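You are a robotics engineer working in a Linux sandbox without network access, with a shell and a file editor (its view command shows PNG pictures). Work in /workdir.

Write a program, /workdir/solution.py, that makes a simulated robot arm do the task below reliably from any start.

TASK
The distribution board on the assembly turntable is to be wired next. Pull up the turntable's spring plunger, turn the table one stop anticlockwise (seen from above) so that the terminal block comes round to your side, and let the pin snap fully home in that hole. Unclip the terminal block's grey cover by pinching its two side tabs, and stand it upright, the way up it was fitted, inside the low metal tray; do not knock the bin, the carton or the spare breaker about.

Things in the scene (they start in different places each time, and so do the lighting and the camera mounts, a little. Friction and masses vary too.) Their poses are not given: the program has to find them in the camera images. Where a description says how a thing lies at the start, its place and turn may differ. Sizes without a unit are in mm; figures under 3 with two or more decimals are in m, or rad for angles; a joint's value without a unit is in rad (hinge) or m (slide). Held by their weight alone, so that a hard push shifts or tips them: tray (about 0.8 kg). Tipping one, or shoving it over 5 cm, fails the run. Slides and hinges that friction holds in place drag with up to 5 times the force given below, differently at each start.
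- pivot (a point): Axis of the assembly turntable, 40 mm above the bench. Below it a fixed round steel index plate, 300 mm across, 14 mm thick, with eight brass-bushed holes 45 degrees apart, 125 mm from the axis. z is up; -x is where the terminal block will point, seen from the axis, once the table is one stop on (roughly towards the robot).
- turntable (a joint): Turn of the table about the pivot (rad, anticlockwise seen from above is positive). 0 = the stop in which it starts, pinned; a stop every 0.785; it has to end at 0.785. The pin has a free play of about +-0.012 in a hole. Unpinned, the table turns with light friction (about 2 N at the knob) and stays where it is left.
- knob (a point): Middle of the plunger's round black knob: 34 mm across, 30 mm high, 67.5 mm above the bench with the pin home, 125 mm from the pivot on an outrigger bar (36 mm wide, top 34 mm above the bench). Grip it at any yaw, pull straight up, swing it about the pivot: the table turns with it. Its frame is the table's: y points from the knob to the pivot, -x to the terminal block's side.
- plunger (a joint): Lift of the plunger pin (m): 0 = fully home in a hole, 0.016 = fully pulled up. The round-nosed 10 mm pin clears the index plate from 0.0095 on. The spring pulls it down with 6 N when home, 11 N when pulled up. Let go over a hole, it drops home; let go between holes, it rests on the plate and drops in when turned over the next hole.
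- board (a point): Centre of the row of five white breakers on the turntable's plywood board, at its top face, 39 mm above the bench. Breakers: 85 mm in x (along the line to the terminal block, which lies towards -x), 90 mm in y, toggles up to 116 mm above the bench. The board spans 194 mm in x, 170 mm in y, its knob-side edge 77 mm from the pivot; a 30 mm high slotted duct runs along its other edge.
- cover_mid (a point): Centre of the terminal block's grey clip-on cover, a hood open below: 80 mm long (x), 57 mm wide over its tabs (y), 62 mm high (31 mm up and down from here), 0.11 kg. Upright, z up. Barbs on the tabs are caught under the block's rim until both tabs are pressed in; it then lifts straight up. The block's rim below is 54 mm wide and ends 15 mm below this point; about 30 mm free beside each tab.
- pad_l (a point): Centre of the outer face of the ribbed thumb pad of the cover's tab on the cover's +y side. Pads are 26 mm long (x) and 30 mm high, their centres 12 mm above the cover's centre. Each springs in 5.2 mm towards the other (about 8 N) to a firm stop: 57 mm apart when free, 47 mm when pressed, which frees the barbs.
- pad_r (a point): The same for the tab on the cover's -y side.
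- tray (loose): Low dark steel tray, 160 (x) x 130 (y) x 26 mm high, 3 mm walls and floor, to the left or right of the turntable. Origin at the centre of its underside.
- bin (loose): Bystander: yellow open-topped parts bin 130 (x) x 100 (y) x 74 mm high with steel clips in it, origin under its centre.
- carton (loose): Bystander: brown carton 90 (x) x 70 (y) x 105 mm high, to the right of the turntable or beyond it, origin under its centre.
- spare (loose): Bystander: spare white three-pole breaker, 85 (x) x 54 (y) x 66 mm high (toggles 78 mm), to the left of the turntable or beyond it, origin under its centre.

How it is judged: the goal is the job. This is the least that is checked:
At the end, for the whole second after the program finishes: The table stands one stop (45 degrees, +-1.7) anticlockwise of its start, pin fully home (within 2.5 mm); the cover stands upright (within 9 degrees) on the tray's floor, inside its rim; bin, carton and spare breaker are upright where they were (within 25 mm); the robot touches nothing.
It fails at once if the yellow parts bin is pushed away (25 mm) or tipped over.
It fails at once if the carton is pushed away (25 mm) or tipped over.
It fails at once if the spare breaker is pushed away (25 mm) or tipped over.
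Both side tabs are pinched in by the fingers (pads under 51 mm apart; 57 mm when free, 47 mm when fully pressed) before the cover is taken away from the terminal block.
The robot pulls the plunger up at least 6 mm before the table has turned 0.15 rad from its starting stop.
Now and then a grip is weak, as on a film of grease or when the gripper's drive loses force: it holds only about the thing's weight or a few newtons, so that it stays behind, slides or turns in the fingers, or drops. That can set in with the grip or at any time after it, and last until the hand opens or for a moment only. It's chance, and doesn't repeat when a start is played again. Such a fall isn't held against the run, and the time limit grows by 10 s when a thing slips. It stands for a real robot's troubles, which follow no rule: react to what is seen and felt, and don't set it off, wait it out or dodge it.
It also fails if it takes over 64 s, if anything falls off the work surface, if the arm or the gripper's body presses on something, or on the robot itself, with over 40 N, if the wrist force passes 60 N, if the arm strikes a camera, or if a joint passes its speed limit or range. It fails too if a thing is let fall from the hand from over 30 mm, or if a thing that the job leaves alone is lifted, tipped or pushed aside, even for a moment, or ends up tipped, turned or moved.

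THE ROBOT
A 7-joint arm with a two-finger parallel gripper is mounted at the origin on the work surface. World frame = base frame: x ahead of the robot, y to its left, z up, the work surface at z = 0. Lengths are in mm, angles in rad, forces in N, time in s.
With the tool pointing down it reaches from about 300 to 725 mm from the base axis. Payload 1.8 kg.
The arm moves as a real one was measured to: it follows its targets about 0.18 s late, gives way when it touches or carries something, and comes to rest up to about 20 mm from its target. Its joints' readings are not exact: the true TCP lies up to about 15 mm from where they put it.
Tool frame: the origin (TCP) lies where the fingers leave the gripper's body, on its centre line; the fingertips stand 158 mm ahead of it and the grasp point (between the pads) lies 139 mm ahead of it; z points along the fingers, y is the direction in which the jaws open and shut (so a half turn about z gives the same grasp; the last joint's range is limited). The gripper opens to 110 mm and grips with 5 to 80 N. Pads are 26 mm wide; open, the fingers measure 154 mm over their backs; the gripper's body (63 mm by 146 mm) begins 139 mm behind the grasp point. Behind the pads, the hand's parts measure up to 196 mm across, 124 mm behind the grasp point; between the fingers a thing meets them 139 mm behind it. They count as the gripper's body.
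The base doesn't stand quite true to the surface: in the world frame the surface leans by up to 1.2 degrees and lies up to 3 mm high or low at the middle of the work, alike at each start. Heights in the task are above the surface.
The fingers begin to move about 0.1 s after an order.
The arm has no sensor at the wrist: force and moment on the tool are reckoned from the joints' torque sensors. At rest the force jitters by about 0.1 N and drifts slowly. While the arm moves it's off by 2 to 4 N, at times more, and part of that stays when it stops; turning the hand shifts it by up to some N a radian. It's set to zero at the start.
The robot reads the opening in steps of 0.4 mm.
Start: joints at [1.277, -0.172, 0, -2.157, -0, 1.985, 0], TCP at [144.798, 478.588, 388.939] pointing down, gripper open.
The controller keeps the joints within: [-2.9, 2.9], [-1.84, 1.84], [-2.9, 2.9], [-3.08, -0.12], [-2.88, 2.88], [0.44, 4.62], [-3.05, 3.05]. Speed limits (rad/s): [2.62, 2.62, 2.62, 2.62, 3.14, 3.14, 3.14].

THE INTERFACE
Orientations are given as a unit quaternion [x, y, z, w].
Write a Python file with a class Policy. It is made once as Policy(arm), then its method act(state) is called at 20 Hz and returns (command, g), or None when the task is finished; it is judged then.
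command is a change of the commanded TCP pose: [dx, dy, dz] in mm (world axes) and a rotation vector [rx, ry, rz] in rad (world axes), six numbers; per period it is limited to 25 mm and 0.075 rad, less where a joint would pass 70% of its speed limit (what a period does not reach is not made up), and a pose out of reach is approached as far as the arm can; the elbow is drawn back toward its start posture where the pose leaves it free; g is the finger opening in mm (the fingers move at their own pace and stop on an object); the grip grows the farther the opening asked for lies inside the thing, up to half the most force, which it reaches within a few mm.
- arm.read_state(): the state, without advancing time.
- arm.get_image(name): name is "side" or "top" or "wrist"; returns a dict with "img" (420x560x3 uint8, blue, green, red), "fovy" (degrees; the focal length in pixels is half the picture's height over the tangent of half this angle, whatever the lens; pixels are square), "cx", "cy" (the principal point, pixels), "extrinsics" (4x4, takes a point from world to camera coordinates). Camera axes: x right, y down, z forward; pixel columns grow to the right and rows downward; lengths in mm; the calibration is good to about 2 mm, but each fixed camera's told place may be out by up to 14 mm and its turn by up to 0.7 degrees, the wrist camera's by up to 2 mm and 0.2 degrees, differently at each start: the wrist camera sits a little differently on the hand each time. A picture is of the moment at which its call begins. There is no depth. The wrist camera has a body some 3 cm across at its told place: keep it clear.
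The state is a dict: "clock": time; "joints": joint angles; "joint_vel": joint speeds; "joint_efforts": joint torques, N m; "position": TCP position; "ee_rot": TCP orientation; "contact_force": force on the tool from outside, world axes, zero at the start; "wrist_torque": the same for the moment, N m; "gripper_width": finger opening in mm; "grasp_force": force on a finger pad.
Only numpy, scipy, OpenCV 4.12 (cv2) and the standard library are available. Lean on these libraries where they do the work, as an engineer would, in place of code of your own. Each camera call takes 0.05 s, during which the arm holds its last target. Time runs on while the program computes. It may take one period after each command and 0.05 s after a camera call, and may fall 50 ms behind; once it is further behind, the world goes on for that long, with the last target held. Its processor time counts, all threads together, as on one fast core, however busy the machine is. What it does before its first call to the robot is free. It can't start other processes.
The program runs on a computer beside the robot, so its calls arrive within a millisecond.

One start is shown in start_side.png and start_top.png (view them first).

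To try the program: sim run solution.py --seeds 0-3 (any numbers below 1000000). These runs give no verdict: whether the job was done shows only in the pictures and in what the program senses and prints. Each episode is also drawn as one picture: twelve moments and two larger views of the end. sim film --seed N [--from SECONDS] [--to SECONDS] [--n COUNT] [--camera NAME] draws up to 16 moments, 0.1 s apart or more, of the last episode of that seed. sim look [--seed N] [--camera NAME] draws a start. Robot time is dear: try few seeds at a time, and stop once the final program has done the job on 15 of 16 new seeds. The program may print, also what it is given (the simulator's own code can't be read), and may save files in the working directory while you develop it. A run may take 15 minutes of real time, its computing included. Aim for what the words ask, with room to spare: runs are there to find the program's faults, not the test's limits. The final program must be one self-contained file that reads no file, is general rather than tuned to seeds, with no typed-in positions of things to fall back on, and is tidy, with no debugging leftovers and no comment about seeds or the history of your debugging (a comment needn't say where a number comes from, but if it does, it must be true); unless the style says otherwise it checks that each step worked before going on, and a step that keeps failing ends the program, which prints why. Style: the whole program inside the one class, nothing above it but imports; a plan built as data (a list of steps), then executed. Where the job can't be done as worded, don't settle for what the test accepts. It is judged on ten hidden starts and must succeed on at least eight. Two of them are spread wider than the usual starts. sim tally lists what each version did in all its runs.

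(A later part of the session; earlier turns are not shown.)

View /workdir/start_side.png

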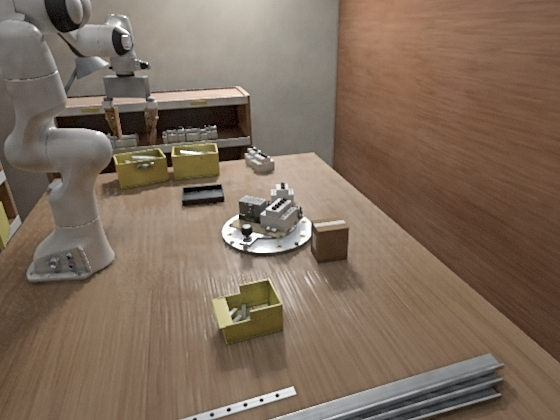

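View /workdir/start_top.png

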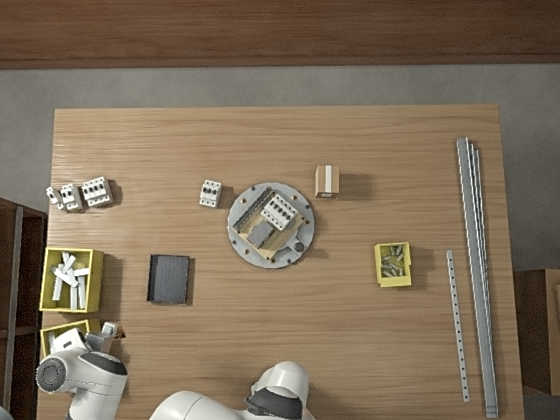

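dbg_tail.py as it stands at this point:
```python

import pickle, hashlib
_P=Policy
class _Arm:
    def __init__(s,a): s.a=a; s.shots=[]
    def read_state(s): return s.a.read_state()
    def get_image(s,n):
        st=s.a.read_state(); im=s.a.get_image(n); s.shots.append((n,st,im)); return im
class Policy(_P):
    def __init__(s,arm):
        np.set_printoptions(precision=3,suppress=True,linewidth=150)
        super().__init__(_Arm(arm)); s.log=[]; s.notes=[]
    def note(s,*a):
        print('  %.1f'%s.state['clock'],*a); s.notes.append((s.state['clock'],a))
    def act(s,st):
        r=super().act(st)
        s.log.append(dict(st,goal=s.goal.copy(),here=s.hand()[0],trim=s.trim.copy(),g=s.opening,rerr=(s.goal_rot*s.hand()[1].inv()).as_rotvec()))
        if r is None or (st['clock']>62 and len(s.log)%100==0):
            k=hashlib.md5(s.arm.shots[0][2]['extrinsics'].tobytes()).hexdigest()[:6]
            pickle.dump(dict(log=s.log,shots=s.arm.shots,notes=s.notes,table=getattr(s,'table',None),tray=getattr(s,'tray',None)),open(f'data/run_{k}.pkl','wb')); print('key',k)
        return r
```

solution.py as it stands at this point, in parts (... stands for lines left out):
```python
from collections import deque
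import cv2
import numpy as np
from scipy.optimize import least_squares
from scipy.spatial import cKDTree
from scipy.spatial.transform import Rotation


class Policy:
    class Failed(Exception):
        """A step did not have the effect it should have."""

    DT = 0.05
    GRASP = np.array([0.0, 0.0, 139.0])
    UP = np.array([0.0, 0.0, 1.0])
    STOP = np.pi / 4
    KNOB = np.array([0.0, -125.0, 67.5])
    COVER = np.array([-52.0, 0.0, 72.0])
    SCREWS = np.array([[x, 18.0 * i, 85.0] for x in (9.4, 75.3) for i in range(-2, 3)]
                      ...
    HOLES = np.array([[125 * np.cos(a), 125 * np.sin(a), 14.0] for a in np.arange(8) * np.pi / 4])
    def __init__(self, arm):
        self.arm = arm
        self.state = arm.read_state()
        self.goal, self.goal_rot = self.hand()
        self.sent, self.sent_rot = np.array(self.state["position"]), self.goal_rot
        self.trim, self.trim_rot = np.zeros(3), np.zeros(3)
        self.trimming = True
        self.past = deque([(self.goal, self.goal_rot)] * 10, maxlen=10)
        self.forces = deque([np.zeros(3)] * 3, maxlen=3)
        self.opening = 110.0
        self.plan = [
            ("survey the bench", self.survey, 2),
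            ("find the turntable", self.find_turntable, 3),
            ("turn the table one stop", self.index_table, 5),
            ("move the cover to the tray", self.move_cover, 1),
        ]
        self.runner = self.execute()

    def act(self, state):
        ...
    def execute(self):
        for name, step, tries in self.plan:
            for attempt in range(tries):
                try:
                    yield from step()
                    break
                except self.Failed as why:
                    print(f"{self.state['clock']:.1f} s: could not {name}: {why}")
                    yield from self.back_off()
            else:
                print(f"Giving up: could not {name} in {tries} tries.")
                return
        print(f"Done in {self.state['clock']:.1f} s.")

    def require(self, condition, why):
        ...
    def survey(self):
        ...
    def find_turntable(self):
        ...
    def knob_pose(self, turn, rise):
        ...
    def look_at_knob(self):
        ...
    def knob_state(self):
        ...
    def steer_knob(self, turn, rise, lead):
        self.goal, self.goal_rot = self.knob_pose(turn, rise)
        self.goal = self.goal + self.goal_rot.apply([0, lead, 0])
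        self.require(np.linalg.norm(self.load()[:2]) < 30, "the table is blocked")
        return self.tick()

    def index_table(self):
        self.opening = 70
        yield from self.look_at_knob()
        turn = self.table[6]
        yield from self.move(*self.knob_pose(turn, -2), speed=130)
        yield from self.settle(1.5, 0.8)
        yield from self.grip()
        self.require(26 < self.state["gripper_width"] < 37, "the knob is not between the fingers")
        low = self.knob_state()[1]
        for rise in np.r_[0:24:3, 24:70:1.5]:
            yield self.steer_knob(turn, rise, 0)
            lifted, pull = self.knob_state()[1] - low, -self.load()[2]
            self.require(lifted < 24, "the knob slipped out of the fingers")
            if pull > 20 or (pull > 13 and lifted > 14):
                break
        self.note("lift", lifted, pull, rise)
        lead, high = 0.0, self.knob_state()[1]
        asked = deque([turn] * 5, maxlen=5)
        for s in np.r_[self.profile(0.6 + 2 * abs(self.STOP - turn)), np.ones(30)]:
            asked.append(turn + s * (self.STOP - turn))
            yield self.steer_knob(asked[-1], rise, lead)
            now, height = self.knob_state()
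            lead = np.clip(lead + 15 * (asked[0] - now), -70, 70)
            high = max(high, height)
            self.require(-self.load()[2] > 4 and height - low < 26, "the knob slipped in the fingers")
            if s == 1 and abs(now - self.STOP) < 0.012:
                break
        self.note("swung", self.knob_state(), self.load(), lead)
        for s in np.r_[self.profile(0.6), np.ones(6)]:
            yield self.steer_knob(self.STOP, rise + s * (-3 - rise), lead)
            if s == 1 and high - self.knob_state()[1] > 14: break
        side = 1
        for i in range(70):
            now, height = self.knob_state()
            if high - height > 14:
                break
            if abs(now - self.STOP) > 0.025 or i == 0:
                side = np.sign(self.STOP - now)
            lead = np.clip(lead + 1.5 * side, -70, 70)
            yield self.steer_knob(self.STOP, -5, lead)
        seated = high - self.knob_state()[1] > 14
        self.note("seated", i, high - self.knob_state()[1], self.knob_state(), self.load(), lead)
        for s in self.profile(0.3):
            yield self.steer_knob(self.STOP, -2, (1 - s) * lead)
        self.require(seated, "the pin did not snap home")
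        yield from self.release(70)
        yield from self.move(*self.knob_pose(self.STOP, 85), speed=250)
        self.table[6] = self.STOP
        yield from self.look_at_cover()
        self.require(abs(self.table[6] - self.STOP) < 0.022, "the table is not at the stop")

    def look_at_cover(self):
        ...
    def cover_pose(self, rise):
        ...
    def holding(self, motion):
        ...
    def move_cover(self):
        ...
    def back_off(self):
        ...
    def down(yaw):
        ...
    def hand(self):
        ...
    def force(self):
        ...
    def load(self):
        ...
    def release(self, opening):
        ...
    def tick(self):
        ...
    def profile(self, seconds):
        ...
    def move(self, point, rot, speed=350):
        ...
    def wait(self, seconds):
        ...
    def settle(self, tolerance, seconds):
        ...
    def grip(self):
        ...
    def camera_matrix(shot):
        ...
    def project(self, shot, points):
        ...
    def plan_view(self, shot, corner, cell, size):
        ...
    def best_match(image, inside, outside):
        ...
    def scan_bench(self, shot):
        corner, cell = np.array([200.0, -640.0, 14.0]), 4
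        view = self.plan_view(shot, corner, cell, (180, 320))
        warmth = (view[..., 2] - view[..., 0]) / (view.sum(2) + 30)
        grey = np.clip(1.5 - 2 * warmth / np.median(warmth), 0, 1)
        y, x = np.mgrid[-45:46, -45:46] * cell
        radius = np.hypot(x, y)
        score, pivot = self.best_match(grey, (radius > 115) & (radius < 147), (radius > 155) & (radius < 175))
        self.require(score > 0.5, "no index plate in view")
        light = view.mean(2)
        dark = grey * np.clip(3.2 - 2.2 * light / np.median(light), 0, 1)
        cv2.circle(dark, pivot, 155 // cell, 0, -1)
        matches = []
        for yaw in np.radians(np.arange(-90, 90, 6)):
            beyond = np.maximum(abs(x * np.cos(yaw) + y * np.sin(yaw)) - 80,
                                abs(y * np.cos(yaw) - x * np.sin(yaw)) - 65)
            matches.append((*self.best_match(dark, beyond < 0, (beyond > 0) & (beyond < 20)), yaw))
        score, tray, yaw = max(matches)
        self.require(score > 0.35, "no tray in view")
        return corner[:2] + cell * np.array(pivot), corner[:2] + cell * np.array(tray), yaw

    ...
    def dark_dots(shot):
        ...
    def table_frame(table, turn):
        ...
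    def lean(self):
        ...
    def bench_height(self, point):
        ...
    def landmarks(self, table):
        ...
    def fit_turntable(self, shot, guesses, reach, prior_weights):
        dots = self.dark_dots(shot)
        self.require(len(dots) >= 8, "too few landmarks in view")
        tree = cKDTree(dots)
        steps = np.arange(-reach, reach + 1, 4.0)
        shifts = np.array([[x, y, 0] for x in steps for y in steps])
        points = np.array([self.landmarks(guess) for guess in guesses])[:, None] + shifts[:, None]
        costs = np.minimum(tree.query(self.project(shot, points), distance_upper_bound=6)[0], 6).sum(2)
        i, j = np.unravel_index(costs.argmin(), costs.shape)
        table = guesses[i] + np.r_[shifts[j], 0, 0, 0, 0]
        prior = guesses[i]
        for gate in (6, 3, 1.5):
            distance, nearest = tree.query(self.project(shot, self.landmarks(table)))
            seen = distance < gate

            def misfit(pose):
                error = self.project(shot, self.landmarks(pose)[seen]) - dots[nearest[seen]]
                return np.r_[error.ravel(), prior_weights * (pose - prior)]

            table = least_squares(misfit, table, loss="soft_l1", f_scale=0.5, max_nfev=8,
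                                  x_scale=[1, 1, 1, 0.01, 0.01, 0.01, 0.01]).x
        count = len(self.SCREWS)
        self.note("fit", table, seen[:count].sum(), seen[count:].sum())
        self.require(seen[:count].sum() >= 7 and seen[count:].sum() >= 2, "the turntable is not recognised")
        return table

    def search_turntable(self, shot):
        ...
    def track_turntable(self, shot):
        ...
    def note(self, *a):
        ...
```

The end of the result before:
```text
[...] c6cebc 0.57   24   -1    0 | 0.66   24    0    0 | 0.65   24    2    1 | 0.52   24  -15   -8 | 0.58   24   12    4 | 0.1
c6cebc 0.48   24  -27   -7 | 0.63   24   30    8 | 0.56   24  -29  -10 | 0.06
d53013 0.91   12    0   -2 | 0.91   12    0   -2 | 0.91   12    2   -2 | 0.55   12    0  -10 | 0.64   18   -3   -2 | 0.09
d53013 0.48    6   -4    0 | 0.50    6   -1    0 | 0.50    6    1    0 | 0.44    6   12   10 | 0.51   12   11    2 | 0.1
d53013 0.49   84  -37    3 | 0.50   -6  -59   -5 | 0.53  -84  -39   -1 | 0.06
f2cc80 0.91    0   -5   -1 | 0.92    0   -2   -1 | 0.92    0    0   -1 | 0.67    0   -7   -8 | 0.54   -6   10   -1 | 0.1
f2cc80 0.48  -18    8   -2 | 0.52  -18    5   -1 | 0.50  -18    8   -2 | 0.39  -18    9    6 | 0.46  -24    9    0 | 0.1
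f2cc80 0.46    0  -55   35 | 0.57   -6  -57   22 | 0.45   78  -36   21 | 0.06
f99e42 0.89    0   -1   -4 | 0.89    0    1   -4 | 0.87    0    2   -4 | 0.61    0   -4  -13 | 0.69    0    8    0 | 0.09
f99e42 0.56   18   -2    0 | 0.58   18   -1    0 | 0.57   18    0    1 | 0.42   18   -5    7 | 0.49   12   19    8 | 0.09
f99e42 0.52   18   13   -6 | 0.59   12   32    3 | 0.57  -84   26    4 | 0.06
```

```bash
cd /workdir; cat > solution.py <<'E'
from collections import Counter, deque

import cv2
import numpy as np
from scipy.optimize import least_squares
from scipy.spatial import cKDTree
from scipy.spatial.transform import Rotation


class Policy:
    """Indexes the turntable by one stop, then moves the terminal block's cover into the tray.

    The top camera gives rough places. Whatever is touched is located again with the wrist
    camera from close by, so that errors in the joint readings cancel. Lengths are in mm.
    """

    class Failed(Exception):
        """A step did not have the effect it should have."""

    PERIOD = 0.05
    TRIES = 4
    UP = np.array([0.0, 0.0, 1.0])
    GRASP = np.array([0.0, 0.0, 139.0])  # grasp point in the tool frame
    CAMERA_AHEAD = 68.0                  # wrist camera's offset along the tool's x

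    # The turntable in its own frame: origin on the bench under the pivot, y from knob to pivot.
    STOP = np.pi / 4
    KNOB = np.array([0.0, -125.0, 67.5])
    SEAT = np.array([-52.0, 0.0, 72.0])  # centre of a cover fitted on the terminal block
    SCREWS = np.array([[x, 18.0 * i, 85.0] for x in (9.4, 75.3) for i in range(-2, 3)]
                      + [[x, y, 39.0] for x in (-95.4, 85.3) for y in (-70.4, 63.0)])
    HOLES = np.array([[125 * np.cos(a), 125 * np.sin(a), 14.0] for a in np.arange(8) * np.pi / 4])

    # Length, width and height of the face that is uppermost, for each way the cover can rest.
    FACES = {"upright": (80, 46, 62), "side": (80, 62, 51), "end": (62, 46, 80)}

    def __init__(self, arm):
        self.arm = arm
        self.state = arm.read_state()
        self.goal, self.goal_rot = self.hand()
        self.sent, self.sent_rot = np.array(self.state["position"]), self.goal_rot
        self.trim, self.trim_rot, self.trimming = np.zeros(3), np.zeros(3), True
        self.past = deque([(self.goal, self.goal_rot)] * 10, maxlen=10)
        self.forces = deque([np.zeros(3)], maxlen=3)
        self.rest_force = np.zeros(3)
        self.opening = 110.0
        self.last_held = None

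        # (what it is called, what to do, where to start again if its check fails)
        self.plan = [
            ("survey the bench", self.survey, self.survey),
            ("find the turntable", self.find_turntable, self.find_turntable),
            ("grip the knob", self.grip_knob, self.grip_knob),
            ("pull the plunger", self.pull_plunger, self.grip_knob),
            ("swing the table", self.swing_table, self.grip_knob),
            ("seat the pin", self.seat_pin, self.grip_knob),
            ("confirm the stop", self.confirm_stop, self.grip_knob),
            ("find the cover", self.find_cover, self.find_cover),
            ("pinch the cover", self.pinch_cover, self.find_cover),
            ("lift the cover", self.lift_cover, self.find_cover),
            ("carry the cover", self.carry_cover, self.find_cover),
            ("set the cover down", self.set_cover_down, self.find_cover),
            ("confirm the cover", self.confirm_cover, self.find_cover),
        ]
        self.runner = self.execute()

    def act(self, state):
        self.state = state
        self.forces.append(np.array(state["contact_force"]))
        return next(self.runner, None)

    def execute(self):
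        actions = [action for _, action, _ in self.plan]
        failures, index = Counter(), 0
        while index < len(self.plan):
            name, action, restart = self.plan[index]
            try:
                yield from action()
                index += 1
            except self.Failed as why:
                print(f"{self.state['clock']:.1f} s: could not {name}: {why}.")
                yield from self.back_off()
                failures[name] += 1
                if failures[name] == self.TRIES:
                    print(f"Giving up: could not {name} in {self.TRIES} tries.")
                    return
                index = actions.index(restart)
        print(f"Done in {self.state['clock']:.1f} s.")

    def require(self, condition, why):
        if not condition:
            raise self.Failed(why)

    def back_off(self):
        """Take the strain off the arm, let go, and rise clear of everything."""
        here, rot = self.hand()
        self.goal, self.goal_rot = here, rot
        yield from self.wait(0.25)
        yield from self.release(max(self.opening, min(self.state["gripper_width"] + 35, 110)))
        rise = max(0, self.bench_rise(here, 160))
        yield from self.move(here + rise * self.UP, rot, speed=200)

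    def bench_rise(self, here, height):
        return height - here[2]

    # ------------------------------------------------------------------ finding the work

    def survey(self):
        yield self.tick()
        shot = self.colour_cues(self.arm.get_image("top"))
        middle, cell = np.array([500.0, 0.0, 14.0]), 4
        view = self.rectify(shot, middle, Rotation.identity(), (380, 640), cell)
        radius = np.hypot(*np.mgrid[-45:46, -45:46] * cell)
        score, offset = self.best_match(view[..., 3], (radius > 115) & (radius < 147),
                                        (radius > 155) & (radius < 175))
        self.require(score > 0.5, "no index plate in view")
        self.rough_pivot = middle + cell * offset
        self.rough_tray, self.tray_yaw = self.locate_tray(
            shot, middle, (380, 640), cell, np.radians(np.arange(-90, 90, 6)),
            hidden=lambda points: np.linalg.norm(points - self.rough_pivot, axis=-1) < 155)

    def find_turntable(self):
        rot = self.down(0.7)
        yield from self.move(self.rough_pivot + 255 * self.UP - rot.apply([100, 0, 0]), rot, speed=450)
        yield from self.wait(0.5)
        guesses = [np.r_[self.rough_pivot[:2], 0, 0, 0, yaw, 0] for yaw in np.arange(-2.0, 0.5, 0.05)]
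        self.table = self.fit_turntable(self.arm.get_image("wrist"), guesses, 48, [0, 0, 0.02, 10, 10, 0, 100])
        self.tray = self.on_bench(self.rough_tray + self.table[:3] - self.rough_pivot)

    # ------------------------------------------------------------------ indexing the table

    def knob_pose(self, turn, rise):
        """Hand pose with the jaws along the knob's path and the camera on the pivot's side."""
        rot = self.table_rot(self.table, turn)
        return self.table[:3] + rot.apply(self.KNOB + rise * self.UP), rot * self.down(np.pi / 2)

    def knob_state(self):
        """The hand's place as (turn of the table, rise above a seated knob)."""
        x, y, z = self.table_rot(self.table, 0).inv().apply(self.hand()[0] - self.table[:3])
        return np.arctan2(x, -y), z - self.KNOB[2]

    def steer_knob(self, turn):
        """Aim `self.rise` above the knob and `self.lead` ahead of it: the soft arm makes forces of both."""
        self.require(np.linalg.norm(self.load()[:2]) < 30, "the table is blocked")
        self.lead = np.clip(self.lead, -70, 70)
        point, self.goal_rot = self.knob_pose(turn, self.rise)
        self.goal = point + self.goal_rot.apply([0, self.lead, 0])
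        return self.tick()

    def grip_knob(self):
        self.opening = 70
        for _ in range(2):
            yield from self.move(*self.knob_pose(self.table[6], 85))
            yield from self.settle(3, 1.0)
            expected = self.table[6]
            self.track_turntable(self.arm.get_image("wrist"))
            if abs(self.table[6] - expected) < 0.1:
                break
        yield from self.descend(*self.knob_pose(self.table[6], -2))
        yield from self.grip()
        self.require(26 < self.state["gripper_width"] < 37, "the knob is not between the fingers")

    def pull_plunger(self):
        start, self.lead = self.knob_state()[1], 0.0
        for self.rise in np.r_[0:27:3, 27:70:1.5]:
            yield self.steer_knob(self.table[6])
            height, pull = self.knob_state()[1], -self.load()[2]
            self.require(height < 23, "the knob slipped out of the fingers")
            if pull > 20 or (pull > 13 and height - start > 14):
                self.pulled_height = height
                return
        raise self.Failed("the plunger's upper stop was not felt")

    def swing_table(self):
        start = self.table[6]
        asked = deque([start] * 5, maxlen=5)  # the arm follows about four periods late
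        for share in np.r_[self.profile(0.6 + 2 * abs(self.STOP - start)), np.ones(30)]:
            asked.append(start + share * (self.STOP - start))
            yield self.steer_knob(asked[-1])
            self.table[6], height = self.knob_state()
            self.lead += 15 * (asked[0] - self.table[6])
            self.pulled_height = max(self.pulled_height, height)
            self.require(-self.load()[2] > 4 and height < 25, "the knob slipped in the fingers")
            if share == 1 and abs(self.table[6] - self.STOP) < 0.012:
                break
        self.note("swung", self.knob_state(), self.load(), self.lead)
        self.require(abs(self.table[6] - self.STOP) < 0.06, "the table stopped short of the hole")

    def pin_dropped(self):
        return self.pulled_height - self.knob_state()[1] > 14

    def seat_pin(self):
        """Lower the pin; if it lands on the plate, feel for the hole to either side."""
        start = self.rise
        for share in np.r_[self.profile(0.8), np.ones(5)]:
            self.rise = start + share * (-3 - start)
            yield self.steer_knob(self.STOP)
            if share == 1 and self.pin_dropped():
                break
        side = np.sign(self.STOP - self.knob_state()[0])
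        for _ in range(70):
            if self.pin_dropped():
                break
            miss = self.STOP - self.knob_state()[0]
            side = np.sign(miss) if abs(miss) > 0.025 else side
            self.lead += 1.5 * side
            yield self.steer_knob(self.STOP)
        self.note("seated", _, self.pulled_height - self.knob_state()[1], self.knob_state(), self.load())
        self.require(self.pin_dropped(), "the pin did not snap home")
        self.table[6], self.lead = self.STOP, 0.0
        yield from self.move(*self.knob_pose(self.STOP, -2), speed=150)
        yield from self.wait(0.1)
        yield from self.release(70)
        yield from self.move(*self.knob_pose(self.STOP, 85), speed=250)

    def confirm_stop(self):
        yield from self.look_at_block(85)
        self.require(abs(self.table[6] - self.STOP) < 0.022, "the table is not at the next stop")

    # ------------------------------------------------------------------ moving the cover

    def seat_pose(self, rise):
        rot = self.table_rot(self.table, self.table[6])
        return self.table[:3] + rot.apply(self.SEAT + rise * self.UP), rot * self.down(0)

    def look_at_block(self, rise):
        self.opening = 80
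        yield from self.move(*self.seat_pose(rise))
        yield from self.settle(3, 1.0)
        self.block_shot = self.arm.get_image("wrist")
        self.track_turntable(self.block_shot)

    def block_is_covered(self):
        """The cover is grey; the terminals under it are brass."""
        point, rot = self.seat_pose(12)
        grey = self.rectify(self.colour_cues(self.block_shot), point, rot, (30, 9), 1)[..., 3].mean()
        self.note("covered", grey)
        return grey > 0.8

    def find_cover(self):
        if self.last_held is not None:
            if np.linalg.norm((self.last_held - self.seat_pose(0)[0])[:2]) > 90:
                yield from self.search_bench()
                return
            yield from self.look_at_block(130)
        if self.block_is_covered():
            self.hold, self.on_block = self.seat_pose(10), True
        else:
            self.require(self.last_held is not None, "the block has no cover")
            yield from self.search_bench()

    def look_from_above(self, point, rot, height=190):
        self.opening = 110
        yield from self.move(self.on_bench(point) + height * self.UP - rot.apply([self.CAMERA_AHEAD, 0, 0]), rot)
        yield from self.wait(0.45)
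        return self.colour_cues(self.arm.get_image("wrist"))

    def search_bench(self):
        rot = self.lean() * self.down(0)
        shot = yield from self.look_from_above(self.last_held, rot, 250)
        for name, face in self.FACES.items():
            self.note(name, self.locate_face([shot], self.last_held, 140, face))
        for d in ([0, 90, 0], [0, -90, 0], [-90, 0, 0], [90, 0, 0]):
            yield from self.look_from_above(self.last_held + d, rot)
        self.arm.get_image("side")
        self.TRIES = 1
        raise self.Failed("probe")

    def pinch_cover(self):
        self.opening = 80
        self.last_held = self.hold[0]
        yield from self.descend(*self.hold)
        yield from self.grip()
        self.require(38 < self.state["gripper_width"] < 47.5, "the tabs are not pressed in")

    def holding(self, motion):
        """Run a motion, watching that the cover stays between the fingers."""
        for command in motion:
            yield command
            self.require(self.state["gripper_width"] > 36, "it slipped out of the fingers")
            self.last_held = self.hand()[0]

    def lift_cover(self):
        point, rot = self.hold
        self.trimming = True
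        for command in self.holding(self.move(point + 68 * self.lean().apply(self.UP), rot, speed=110)):
            yield command
            self.require(-self.load()[2] < 15, "it is caught on something")
        yield from self.holding(self.wait(0.15))
        self.require(self.hand()[0][2] - point[2] > 50, "it did not come free")

    def carry_cover(self):
        if self.on_block:
            yield from self.holding(self.move(self.goal - self.goal_rot.apply([100, 0, 0]), self.goal_rot, speed=250))
        rot = self.lean() * self.down(self.tray_yaw)
        yield from self.holding(self.move(self.tray + 150 * self.UP - rot.apply([20, 0, 0]), rot, speed=300))
        yield from self.holding(self.wait(0.15))
        self.refine_tray(self.colour_cues(self.arm.get_image("wrist")), last_row=170)

    def set_cover_down(self):
        rot = self.lean() * self.down(self.tray_yaw)
        yield from self.holding(self.move(self.tray + 85 * self.UP, rot, speed=150))
        yield from self.holding(self.wait(0.3))
        self.rest_force = self.force()
        while self.load()[2] < 5:
            self.require(self.goal[2] > self.tray[2], "the tray's floor was not felt")
            yield from self.holding(self.move(self.goal - 4 * self.UP, rot, speed=70))
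        self.note("down", self.hand()[0] - self.tray)
        self.goal = np.r_[self.goal[:2], self.hand()[0][2]]
        yield from self.wait(0.15)
        yield from self.release(74)
        yield from self.move(self.tray + 130 * self.UP, rot, speed=200)

    def confirm_cover(self):
        shot = yield from self.look_from_above(self.tray, self.goal_rot, 170)
        self.refine_tray(shot, last_row=215)
        score, centre, yaw = self.locate_face([shot], self.tray + 3 * self.UP, 60, self.FACES["upright"])
        self.note("final", score, centre - self.tray, yaw - self.tray_yaw)
        self.require(score > 0.7, "it is not seen upright in the tray")

    # ------------------------------------------------------------------ motion

    @staticmethod
    def down(yaw):
        return Rotation.from_euler("xz", [np.pi, yaw])

    def hand(self):
        """Grasp point and tool orientation, as the joints report them."""
        rot = Rotation.from_quat(self.state["ee_rot"])
        return self.state["position"] + rot.apply(self.GRASP), rot

    def force(self):
        return np.mean(self.forces, axis=0)

    def load(self):
        return self.force() - self.rest_force

    def tick(self):
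        """One command towards the goal pose, with an integral trim for the arm's sag and friction."""
        self.past.append((self.goal, self.goal_rot))
        travel = self.goal - self.past[0][0]
        spin = (self.goal_rot * self.past[0][1].inv()).as_rotvec()
        if self.trimming and np.linalg.norm(travel) < 70 and np.linalg.norm(spin) < 0.3:
            (here, rot), (due, due_rot) = self.hand(), self.past[-5]
            miss, twist = due - here, (due_rot * rot.inv()).as_rotvec()
            # Error along the way the hand is going is only lag.
            miss -= travel * (travel @ miss) / (travel @ travel + 5.0 ** 2)
            twist -= spin * (spin @ twist) / (spin @ spin + 0.02 ** 2)
            self.trim = np.clip(self.trim + 0.13 * miss, -25, 25)
            self.trim_rot = np.clip(self.trim_rot + 0.13 * twist, -0.08, 0.08)
        aim_rot = Rotation.from_rotvec(self.trim_rot) * self.goal_rot
        step = self.goal + self.trim - aim_rot.apply(self.GRASP) - self.sent
        turn = (aim_rot * self.sent_rot.inv()).as_rotvec()
        step /= max(1, np.linalg.norm(step) / 24)
        turn /= max(1, np.linalg.norm(turn) / 0.07)
        self.sent, self.sent_rot = self.sent + step, Rotation.from_rotvec(turn) * self.sent_rot
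        return np.r_[step, turn], float(self.opening)

    def profile(self, seconds):
        """Shares of the way, one per period, with a smooth start and end."""
        count = max(2, int(np.ceil(seconds / self.PERIOD)))
        return 0.5 - 0.5 * np.cos(np.pi * np.arange(1, count + 1) / count)

    def move(self, point, rot, speed=350):
        start, start_rot = self.goal, self.goal_rot
        turn = (rot * start_rot.inv()).as_rotvec()
        seconds = np.pi / 2 * max(np.linalg.norm(point - start) / speed, np.linalg.norm(turn) / 1.3)
        for share in self.profile(seconds):
            self.goal = start + share * (point - start)
            self.goal_rot = Rotation.from_rotvec(share * turn) * start_rot
            yield self.tick()

    def wait(self, seconds):
        for _ in range(round(seconds / self.PERIOD)):
            yield self.tick()

    def settle(self, tolerance, seconds):
        for _ in range(round(seconds / self.PERIOD)):
            before = self.hand()[0]
            yield self.tick()
            here = self.hand()[0]
            if np.linalg.norm(here - self.goal) < tolerance and np.linalg.norm(here - before) < 0.4:
                return

    def descend(self, point, rot):
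        """Come down around a thing with open fingers, stopping if they land on something."""
        self.rest_force = self.force()
        for motion in (self.move(point, rot, speed=130), self.settle(1.5, 0.8)):
            for command in motion:
                yield command
                self.require(self.load()[2] < 12, "the fingers landed on something")

    def grip(self):
        self.opening, self.trimming, self.rest_force = 0, False, self.force()
        widths = []
        while len(widths) < 8 or (np.ptp(widths[-4:]) > 0.5 and len(widths) < 30):
            yield self.tick()
            widths.append(self.state["gripper_width"])

    def release(self, opening):
        self.opening = opening
        yield from self.wait(0.35)
        self.trimming = True

    # ------------------------------------------------------------------ vision

    @staticmethod
    def camera_matrix(shot):
        focal = shot["img"].shape[0] / 2 / np.tan(np.radians(shot["fovy"]) / 2)
        lens = np.array([[focal, 0, shot["cx"]], [0, focal, shot["cy"]], [0, 0, 1]])
        return lens @ np.asarray(shot["extrinsics"])[:3]

    def project(self, shot, points):
        matrix = self.camera_matrix(shot)
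        pixels = points @ matrix[:, :3].T + matrix[:, 3]
        return pixels[..., :2] / pixels[..., 2:]

    def rectify(self, shot, centre, rot, half_size, cell):
        """The picture resampled on the x-y plane of `rot` around `centre`."""
        half = np.round(np.array(half_size) / cell).astype(int)
        axes = rot.as_matrix()[:, :2] * cell
        grid = np.vstack([np.c_[axes, centre - axes @ half], [0, 0, 1]])
        return cv2.warpPerspective(shot["img"], self.camera_matrix(shot) @ grid, (2 * half + 1).tolist(),
                                   flags=cv2.INTER_LINEAR | cv2.WARP_INVERSE_MAP,
                                   borderMode=cv2.BORDER_REPLICATE)

    @staticmethod
    def colour_cues(shot):
        """The shot with a fourth channel: 1 for grey things, 0 for the wooden bench in light or shade."""
        image = cv2.GaussianBlur(shot["img"].astype(np.float32), (0, 0), 0.7)
        warmth = (image[..., 2] - image[..., 0]) / (image.sum(2) + 30)
        wood = float(np.percentile(warmth[::4, ::4], 70))
        return dict(shot, img=np.dstack([image, np.clip(1.5 - 2 * warmth / wood, 0, 1)]))

    @staticmethod
    def peak(scores):
        """The highest score and its offset, in cells, from the middle of the map."""
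        _, score, _, (x, y) = cv2.minMaxLoc(scores)
        return score, np.array([x - scores.shape[1] // 2, y - scores.shape[0] // 2, 0])

    def best_match(self, image, inside, outside):
        return self.peak(cv2.filter2D(image, -1, inside / inside.sum() - outside / outside.sum()))

    def locate_tray(self, shot, centre, half_size, cell, yaws, hidden, least_score=0.35):
        """Centre and yaw of the best dark grey rectangle of the tray's size."""
        view = self.rectify(shot, centre, Rotation.identity(), half_size, cell)
        light = view[..., :3].mean(2)
        dark = view[..., 3] * np.clip(3.4 - 2.2 * light / np.median(light[view[..., 3] < 0.5]), 0, 1)
        rows, columns = np.indices(dark.shape)
        points = centre + cell * np.dstack([columns - dark.shape[1] // 2, rows - dark.shape[0] // 2, 0 * rows])
        dark[hidden(points)] = 0.3
        y, x = np.mgrid[-120:121:cell, -120:121:cell]
        matches = []
        for yaw in yaws:
            beyond = np.maximum(abs(x * np.cos(yaw) + y * np.sin(yaw)) - 80,
                                abs(y * np.cos(yaw) - x * np.sin(yaw)) - 65)
            matches.append((*self.best_match(dark, (beyond < 0) & (beyond > -20), (beyond > 0) & (beyond < 16)), yaw))
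        score, offset, yaw = max(matches, key=lambda match: match[0])
        self.note("tray", score, cell * offset, yaw)
        self.require(score > least_score, "no tray in view")
        return centre + cell * offset, yaw

    def refine_tray(self, shot, last_row):
        """Locate the tray's rim in the wrist picture, of which the hand hides the rows from `last_row` on."""
        centre, self.tray_yaw = self.locate_tray(
            shot, self.tray + 26 * self.UP, (150, 150), 2, self.tray_yaw + np.radians(np.arange(-9, 10, 3)),
            hidden=lambda points: self.project(shot, points)[..., 1] > last_row, least_score=0.15)
        self.tray = self.on_bench(centre)

    @staticmethod
    def face_scores(view, length, width):
        """How much each place looks like a plain grey rectangle with an edge on all four sides."""
        colour = cv2.blur(view[..., :3], (3, 3))
        edge_y, edge_x = (np.minimum(cv2.absdiff(np.roll(colour, 2, axis), np.roll(colour, -2, axis)).mean(2) / 30, 1)
                          for axis in (0, 1))
        a, b = round(length / 2), round(width / 2)
        ends, sides = cv2.blur(edge_x, (1, 2 * b - 3)), cv2.blur(edge_y, (2 * a - 3, 1))
        outline = np.roll(ends, a, 1) * np.roll(ends, -a, 1) * np.roll(sides, b, 0) * np.roll(sides, -b, 0)
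        plain = cv2.blur(view[..., 3] * (1 - edge_y), (2 * a - 5, 2 * b - 5))
        return (np.abs(outline) ** 0.25 * plain)[a:-a, a:-a]

    def locate_face(self, shots, near, reach, face, cell=1.5):
        """Score, centre and yaw of the cover's uppermost face, were it resting on the bench."""
        length, width, height = face
        centre, half = self.on_bench(near) + height * self.UP, reach + length / 2
        matches = []
        for yaw in np.radians(np.arange(-90, 90, 6)):
            rot = self.lean() * Rotation.from_euler("z", yaw)
            views = [self.rectify(shot, centre, rot, (half, half), cell) for shot in shots]
            score, offset = self.peak(np.mean([self.face_scores(view, length / cell, width / cell)
                                               for view in views], axis=0))
            matches.append((score, centre + rot.apply(cell * offset), yaw))
        return max(matches, key=lambda match: match[0])

    @staticmethod
    def dark_dots(shot):
        params = cv2.SimpleBlobDetector_Params()
        params.minThreshold, params.maxThreshold, params.thresholdStep = 22, 190, 8
        params.minArea, params.maxArea, params.minDistBetweenBlobs = 30, 1200, 4
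        params.filterByCircularity, params.minCircularity = True, 0.72
        params.minInertiaRatio, params.minConvexity = 0.45, 0.88
        red = cv2.resize(cv2.GaussianBlur(shot["img"][..., 2], (0, 0), 0.6), None, fx=2, fy=2)
        found = cv2.SimpleBlobDetector_create(params).detect(red)
        return (np.array([dot.pt for dot in found]).reshape(-1, 2) - 0.5) / 2

    # A turntable pose is [x, y, z, lean about x, lean about y, yaw of the first stop, turn since then].

    @staticmethod
    def table_rot(table, turn):
        return Rotation.from_rotvec([*table[3:5], 0]) * Rotation.from_euler("z", table[5] + turn)

    def lean(self):
        return Rotation.from_rotvec([*self.table[3:5], 0])

    def on_bench(self, point):
        normal = self.lean().apply(self.UP)
        return point - self.UP * (normal @ (point - self.table[:3])) / normal[2]

    def landmarks(self, table):
        """The screws turn with the table; the holes stay with the index plate."""
        return table[:3] + np.vstack([self.table_rot(table, table[6]).apply(self.SCREWS),
                                      self.table_rot(table, 0).apply(self.HOLES)])

    def fit_turntable(self, shot, guesses, reach, prior_weights):
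        """Find the guess and shift that lay the landmarks on dark dots, then refine that pose."""
        dots = self.dark_dots(shot)
        self.require(len(dots) >= 9, "too few landmarks in view")
        tree = cKDTree(dots)
        steps = np.arange(-reach, reach + 1, 4.0)
        shifts = np.array([[x, y, 0] for x in steps for y in steps])
        points = np.array([self.landmarks(guess) for guess in guesses])[:, None] + shifts[:, None]
        costs = np.minimum(tree.query(self.project(shot, points), distance_upper_bound=6)[0], 6).sum(2)
        best, shift = np.unravel_index(costs.argmin(), costs.shape)
        table = guesses[best] + np.r_[shifts[shift], 0, 0, 0, 0]

        def misfit(pose, seen, targets):
            error = self.project(shot, self.landmarks(pose)[seen]) - targets
            return np.r_[error.ravel(), (pose - guesses[best]) * prior_weights]

        for gate in (6, 3, 1.5):
            distance, nearest = tree.query(self.project(shot, self.landmarks(table)))
            seen = distance < gate
            table = least_squares(misfit, table, args=(seen, dots[nearest[seen]]), loss="soft_l1",
                                  f_scale=0.5, x_scale=[1] * 3 + [0.01] * 4, max_nfev=8).x
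        screws, holes = np.split(seen, [len(self.SCREWS)])
        self.note("fit", table, screws.sum(), holes.sum())
        self.require(screws.sum() >= 7 and holes.sum() >= 1, "the turntable is not recognised")
        return table

    def track_turntable(self, shot):
        guesses = [np.r_[self.table[:6], turn] for turn in np.arange(-0.1, 1.2, 0.03)]
        self.table = self.fit_turntable(shot, guesses, 12, [0.02, 0.02, 0.05, 60, 60, 20, 0])

    def note(self, *a):
        pass
E
cat > inj_tail.py <<'E'

_Q=Policy
class Policy(_Q):
    def __init__(s,arm):
        super().__init__(arm); s.t0=None; s.n=0
        if SKIP:
            s.plan=[p for p in s.plan if p[0] not in ('grip the knob','pull the plunger','swing the table','seat the pin')]
            s.plan[2]=('look',lambda:s.look_at_block(85),s.find_cover)
    def act(s,st):
        r=super().act(st)
        if r is None: return r
        if s.t0 is None and r[1]==0 and st['grasp_force']>30 and (st['gripper_width']>38)==COVER:
            s.t0=st['clock']; k=hashlib.md5(s.arm.shots[0][2]['extrinsics'].tobytes()).hexdigest()[:6]
            s.delay,s.g,s.dur=DELAY.get(k,DELAY.get('*')); print('inject at',s.t0+s.delay)
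        if s.t0 is not None and s.delay<st['clock']-s.t0<s.delay+s.dur and r[1]==0: return r[0],s.g
        return r
E
mkinj(){ (cat solution.py dbg_tail.py; echo "$1"; cat inj_tail.py) > inj.py; }
declare -f mkinj > fn.sh
mkinj "SKIP=True;COVER=True;DELAY={'3b0078':(1.25,58,.5),'646f8a':(1.9,58,.5),'97596a':(2.4,58,.5),'c0b97e':(3.0,58,.5),'f99e42':(3.4,58,.5),'7e672c':(2.7,58,.5)}"
sim run inj.py --seeds 4-9 | grep -v drawn | tee out.txt | sed 's/np.float64//g'
python3 - <<'E'
import pickle,cv2,numpy as np,re
ks=re.findall(r'key (\w+)',open('out.txt').read()); o=[]
for k in ks:
    S=pickle.load(open(f'data/run_{k}.pkl','rb'))['shots']; o.append(np.hstack([S[i][2]['img'][20:320,100:460] for i in range(-6,0)]))
cv2.imwrite('a.png',np.vstack(o))
E
```

View /workdir/a.png

```text
seed 4: ran (24.14 s, 0.19 s of it while the program computed)
  peaks (forces smoothed over 0.04 s; joint_speed as a share of its limit): {'wrist_N': 7.73, 'joint_speed': 0.44}
  printed:
      0.1 tray 0.7821589112281799 [-116  300    0] 0.0
      3.1 fit [576.353 -79.476  -0.172  -0.017  -0.018  -1.125   0.001] 13 5
      6.4 fit [576.314 -75.974   2.943  -0.014  -0.017  -1.122  -0.   ] 12 3
      6.4 covered 1.0
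    inject at 9.6917
    10.4 s: could not carry the cover: it slipped out of the fingers.
      12.2 fit [576.431 -77.23    3.001  -0.013  -0.017  -1.124  -0.001] 12 3
      12.2 covered 0.9172104
      18.3 tray 0.39812004566192627 [-2 14  0] -0.05235987755982989
      20.7 down [ 1.016  0.32  45.54 ]
      22.8 tray 0.7952139377593994 [0 0 0] -0.05235987755982989
      22.8 final 0.8821130394935608 [-16.498   1.498  61.703] 0.05235987755982989
    Done in 22.8 s.
    key 3b0078
seed 5: ran (20.26 s, 0.51 s of it while the program computed)
  peaks (forces smoothed over 0.04 s; joint_speed as a share of its limit): {'wrist_N': 3.33, 'joint_speed': 0.44}
  printed:
      0.1 tray 0.7835373878479004 [-152 -396    0] 0.10471975511965978
      2.8 fit [536.297  -6.002   0.374  -0.013  -0.017  -0.955   0.001] 13 5
      5.2 fit [534.134  -3.869   2.817  -0.012  -0.015  -0.951  -0.001] 12 3
      5.2 covered 1.0
    inject at 8.55
    9.2 s: could not carry the cover: it slipped out of the fingers.
      11.4 fit [534.467  -5.302   2.485  -0.013  -0.017  -0.953   0.   ] 12 4
      11.4 covered 0.16639975
      13.1 upright (0.5896801352500916, array([375.328, 227.108,  58.609]), (1.0471975511965976))
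      13.1 side (0.7396373152732849, array([374.631, 232.757,  47.521]), (0.9424777960769379))
      13.1 end (0.6036814451217651, array([386.65 , 231.441,  76.747]), (-0.6283185307179586))
    18.2 s: could not find the cover: probe.
    Giving up: could not find the cover in 1 tries.
    key 646f8a
seed 6: ran (20.17 s, 0.53 s of it while the program computed)
  peaks (forces smoothed over 0.04 s; joint_speed as a share of its limit): {'wrist_N': 5.65, 'joint_speed': 0.45}
  printed:
      0.1 tray 0.7523213624954224 [-132 -396    0] 0.10471975511965978
      3.0 fit [545.111 -60.185   2.2    -0.018  -0.018  -0.878   0.001] 13 5
      6.1 fit [544.26  -55.341   5.413  -0.015  -0.017  -0.873   0.   ] 12 3
      6.1 covered 1.0
    inject at 10.3583
    11.1 s: could not carry the cover: it slipped out of the fingers.
      13.0 upright (0.49450892210006714, array([ 575.696, -165.26 ,   69.627]), (0.20943951023931956))
      13.0 side (0.4118148982524872, array([587.918, -73.561,  57.443]), (-0.8377580409572782))
      13.0 end (0.4901715815067291, array([427.084, -91.618,  83.944]), (-1.2566370614359172))
    18.1 s: could not find the cover: probe.
    Giving up: could not find the cover in 1 tries.
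    key 97596a
seed 7: ran (20.79 s, 0.54 s of it while the program computed)
  peaks (forces smoothed over 0.04 s; joint_speed as a share of its limit): {'wrist_N': 5.84, 'joint_speed': 0.44}
  printed:
      0.1 tray 0.7947515249252319 [-48 352   0] 0.0
      2.9 fit [626.345  51.874   2.757  -0.018  -0.021  -1.003   0.001] 13 5
      6.2 fit [626.624  56.668   5.259  -0.014  -0.021  -1.      0.001] 11 3
      6.2 covered 1.0
    inject at 11.175
      11.5 tray 0.43788349628448486 [ 4 12  0] 0.0
    11.9 s: could not set the cover down: it slipped out of the fingers.
      13.6 upright (0.6235756874084473, array([436.199, 318.203,  59.461]), (0.0))
      13.6 side (0.7690851092338562, array([442.206, 370.699,  47.83 ]), (0.0))
      13.6 end (0.6284055113792419, array([454.203, 367.701,  77.126]), (-1.5707963267948966))
    18.7 s: could not find the cover: probe.
    Giving up: could not find the cover in 1 tries.
    key c0b97e
seed 8: ran (20.93 s, 0.43 s of it while the program computed)
  peaks (forces smoothed over 0.04 s; joint_speed as a share of its limit): {'wrist_N': 3.32, 'joint_speed': 0.45}
  printed:
      0.1 tray 0.7510495185852051 [-52 328   0] 0.0
      2.8 fit [605.883  51.677   2.615  -0.019  -0.021  -0.528  -0.   ] 12 5
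      5.5 fit [604.952  56.659   4.679  -0.017  -0.015  -0.525   0.001] 12 3
      5.5 covered 1.0
    inject at 10.8583
      10.6 tray 0.4449545741081238 [4 8 0] 0.0
    11.6 s: could not set the cover down: it slipped out of the fingers.
      13.8 upright (0.8689859509468079, array([431.6  , 308.267,  59.884]), (0.10471975511965978))
      13.8 side (0.603985071182251, array([430.578, 303.636,  48.945]), (0.10471975511965978))
      13.8 end (0.6190428733825684, array([596.038, 201.526,  82.152]), (0.0))
    18.8 s: could not find the cover: probe.
    Giving up: could not find the cover in 1 tries.
    key f99e42
seed 9: ran (20.18 s, 0.53 s of it while the program computed)
  peaks (forces smoothed over 0.04 s; joint_speed as a share of its limit): {'wrist_N': 4.97, 'joint_speed': 0.45}
  printed:
      0.1 tray 0.7965698838233948 [ -40 -352    0] 0.10471975511965978
      3.2 fit [634.509 -56.36    3.762  -0.021  -0.017  -0.537   0.   ] 13 5
      5.8 fit [633.205 -52.815   6.059  -0.021  -0.016  -0.532   0.   ] 11 3
      5.8 covered 1.0
    inject at 10.525
    11.2 s: could not carry the cover: it slipped out of the fingers.
      12.9 upright (0.6252602934837341, array([ 469.002, -260.78 ,   69.836]), (0.20943951023931956))
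      12.9 side (0.5850288271903992, array([ 468.379, -257.846,   58.765]), (0.20943951023931956))
      12.9 end (0.471836119890213, array([ 606.962, -187.131,   88.453]), (-0.3141592653589793))
    18.1 s: could not find the cover: probe.
    Giving up: could not find the cover in 1 tries.
    key 7e672c
6 run
```

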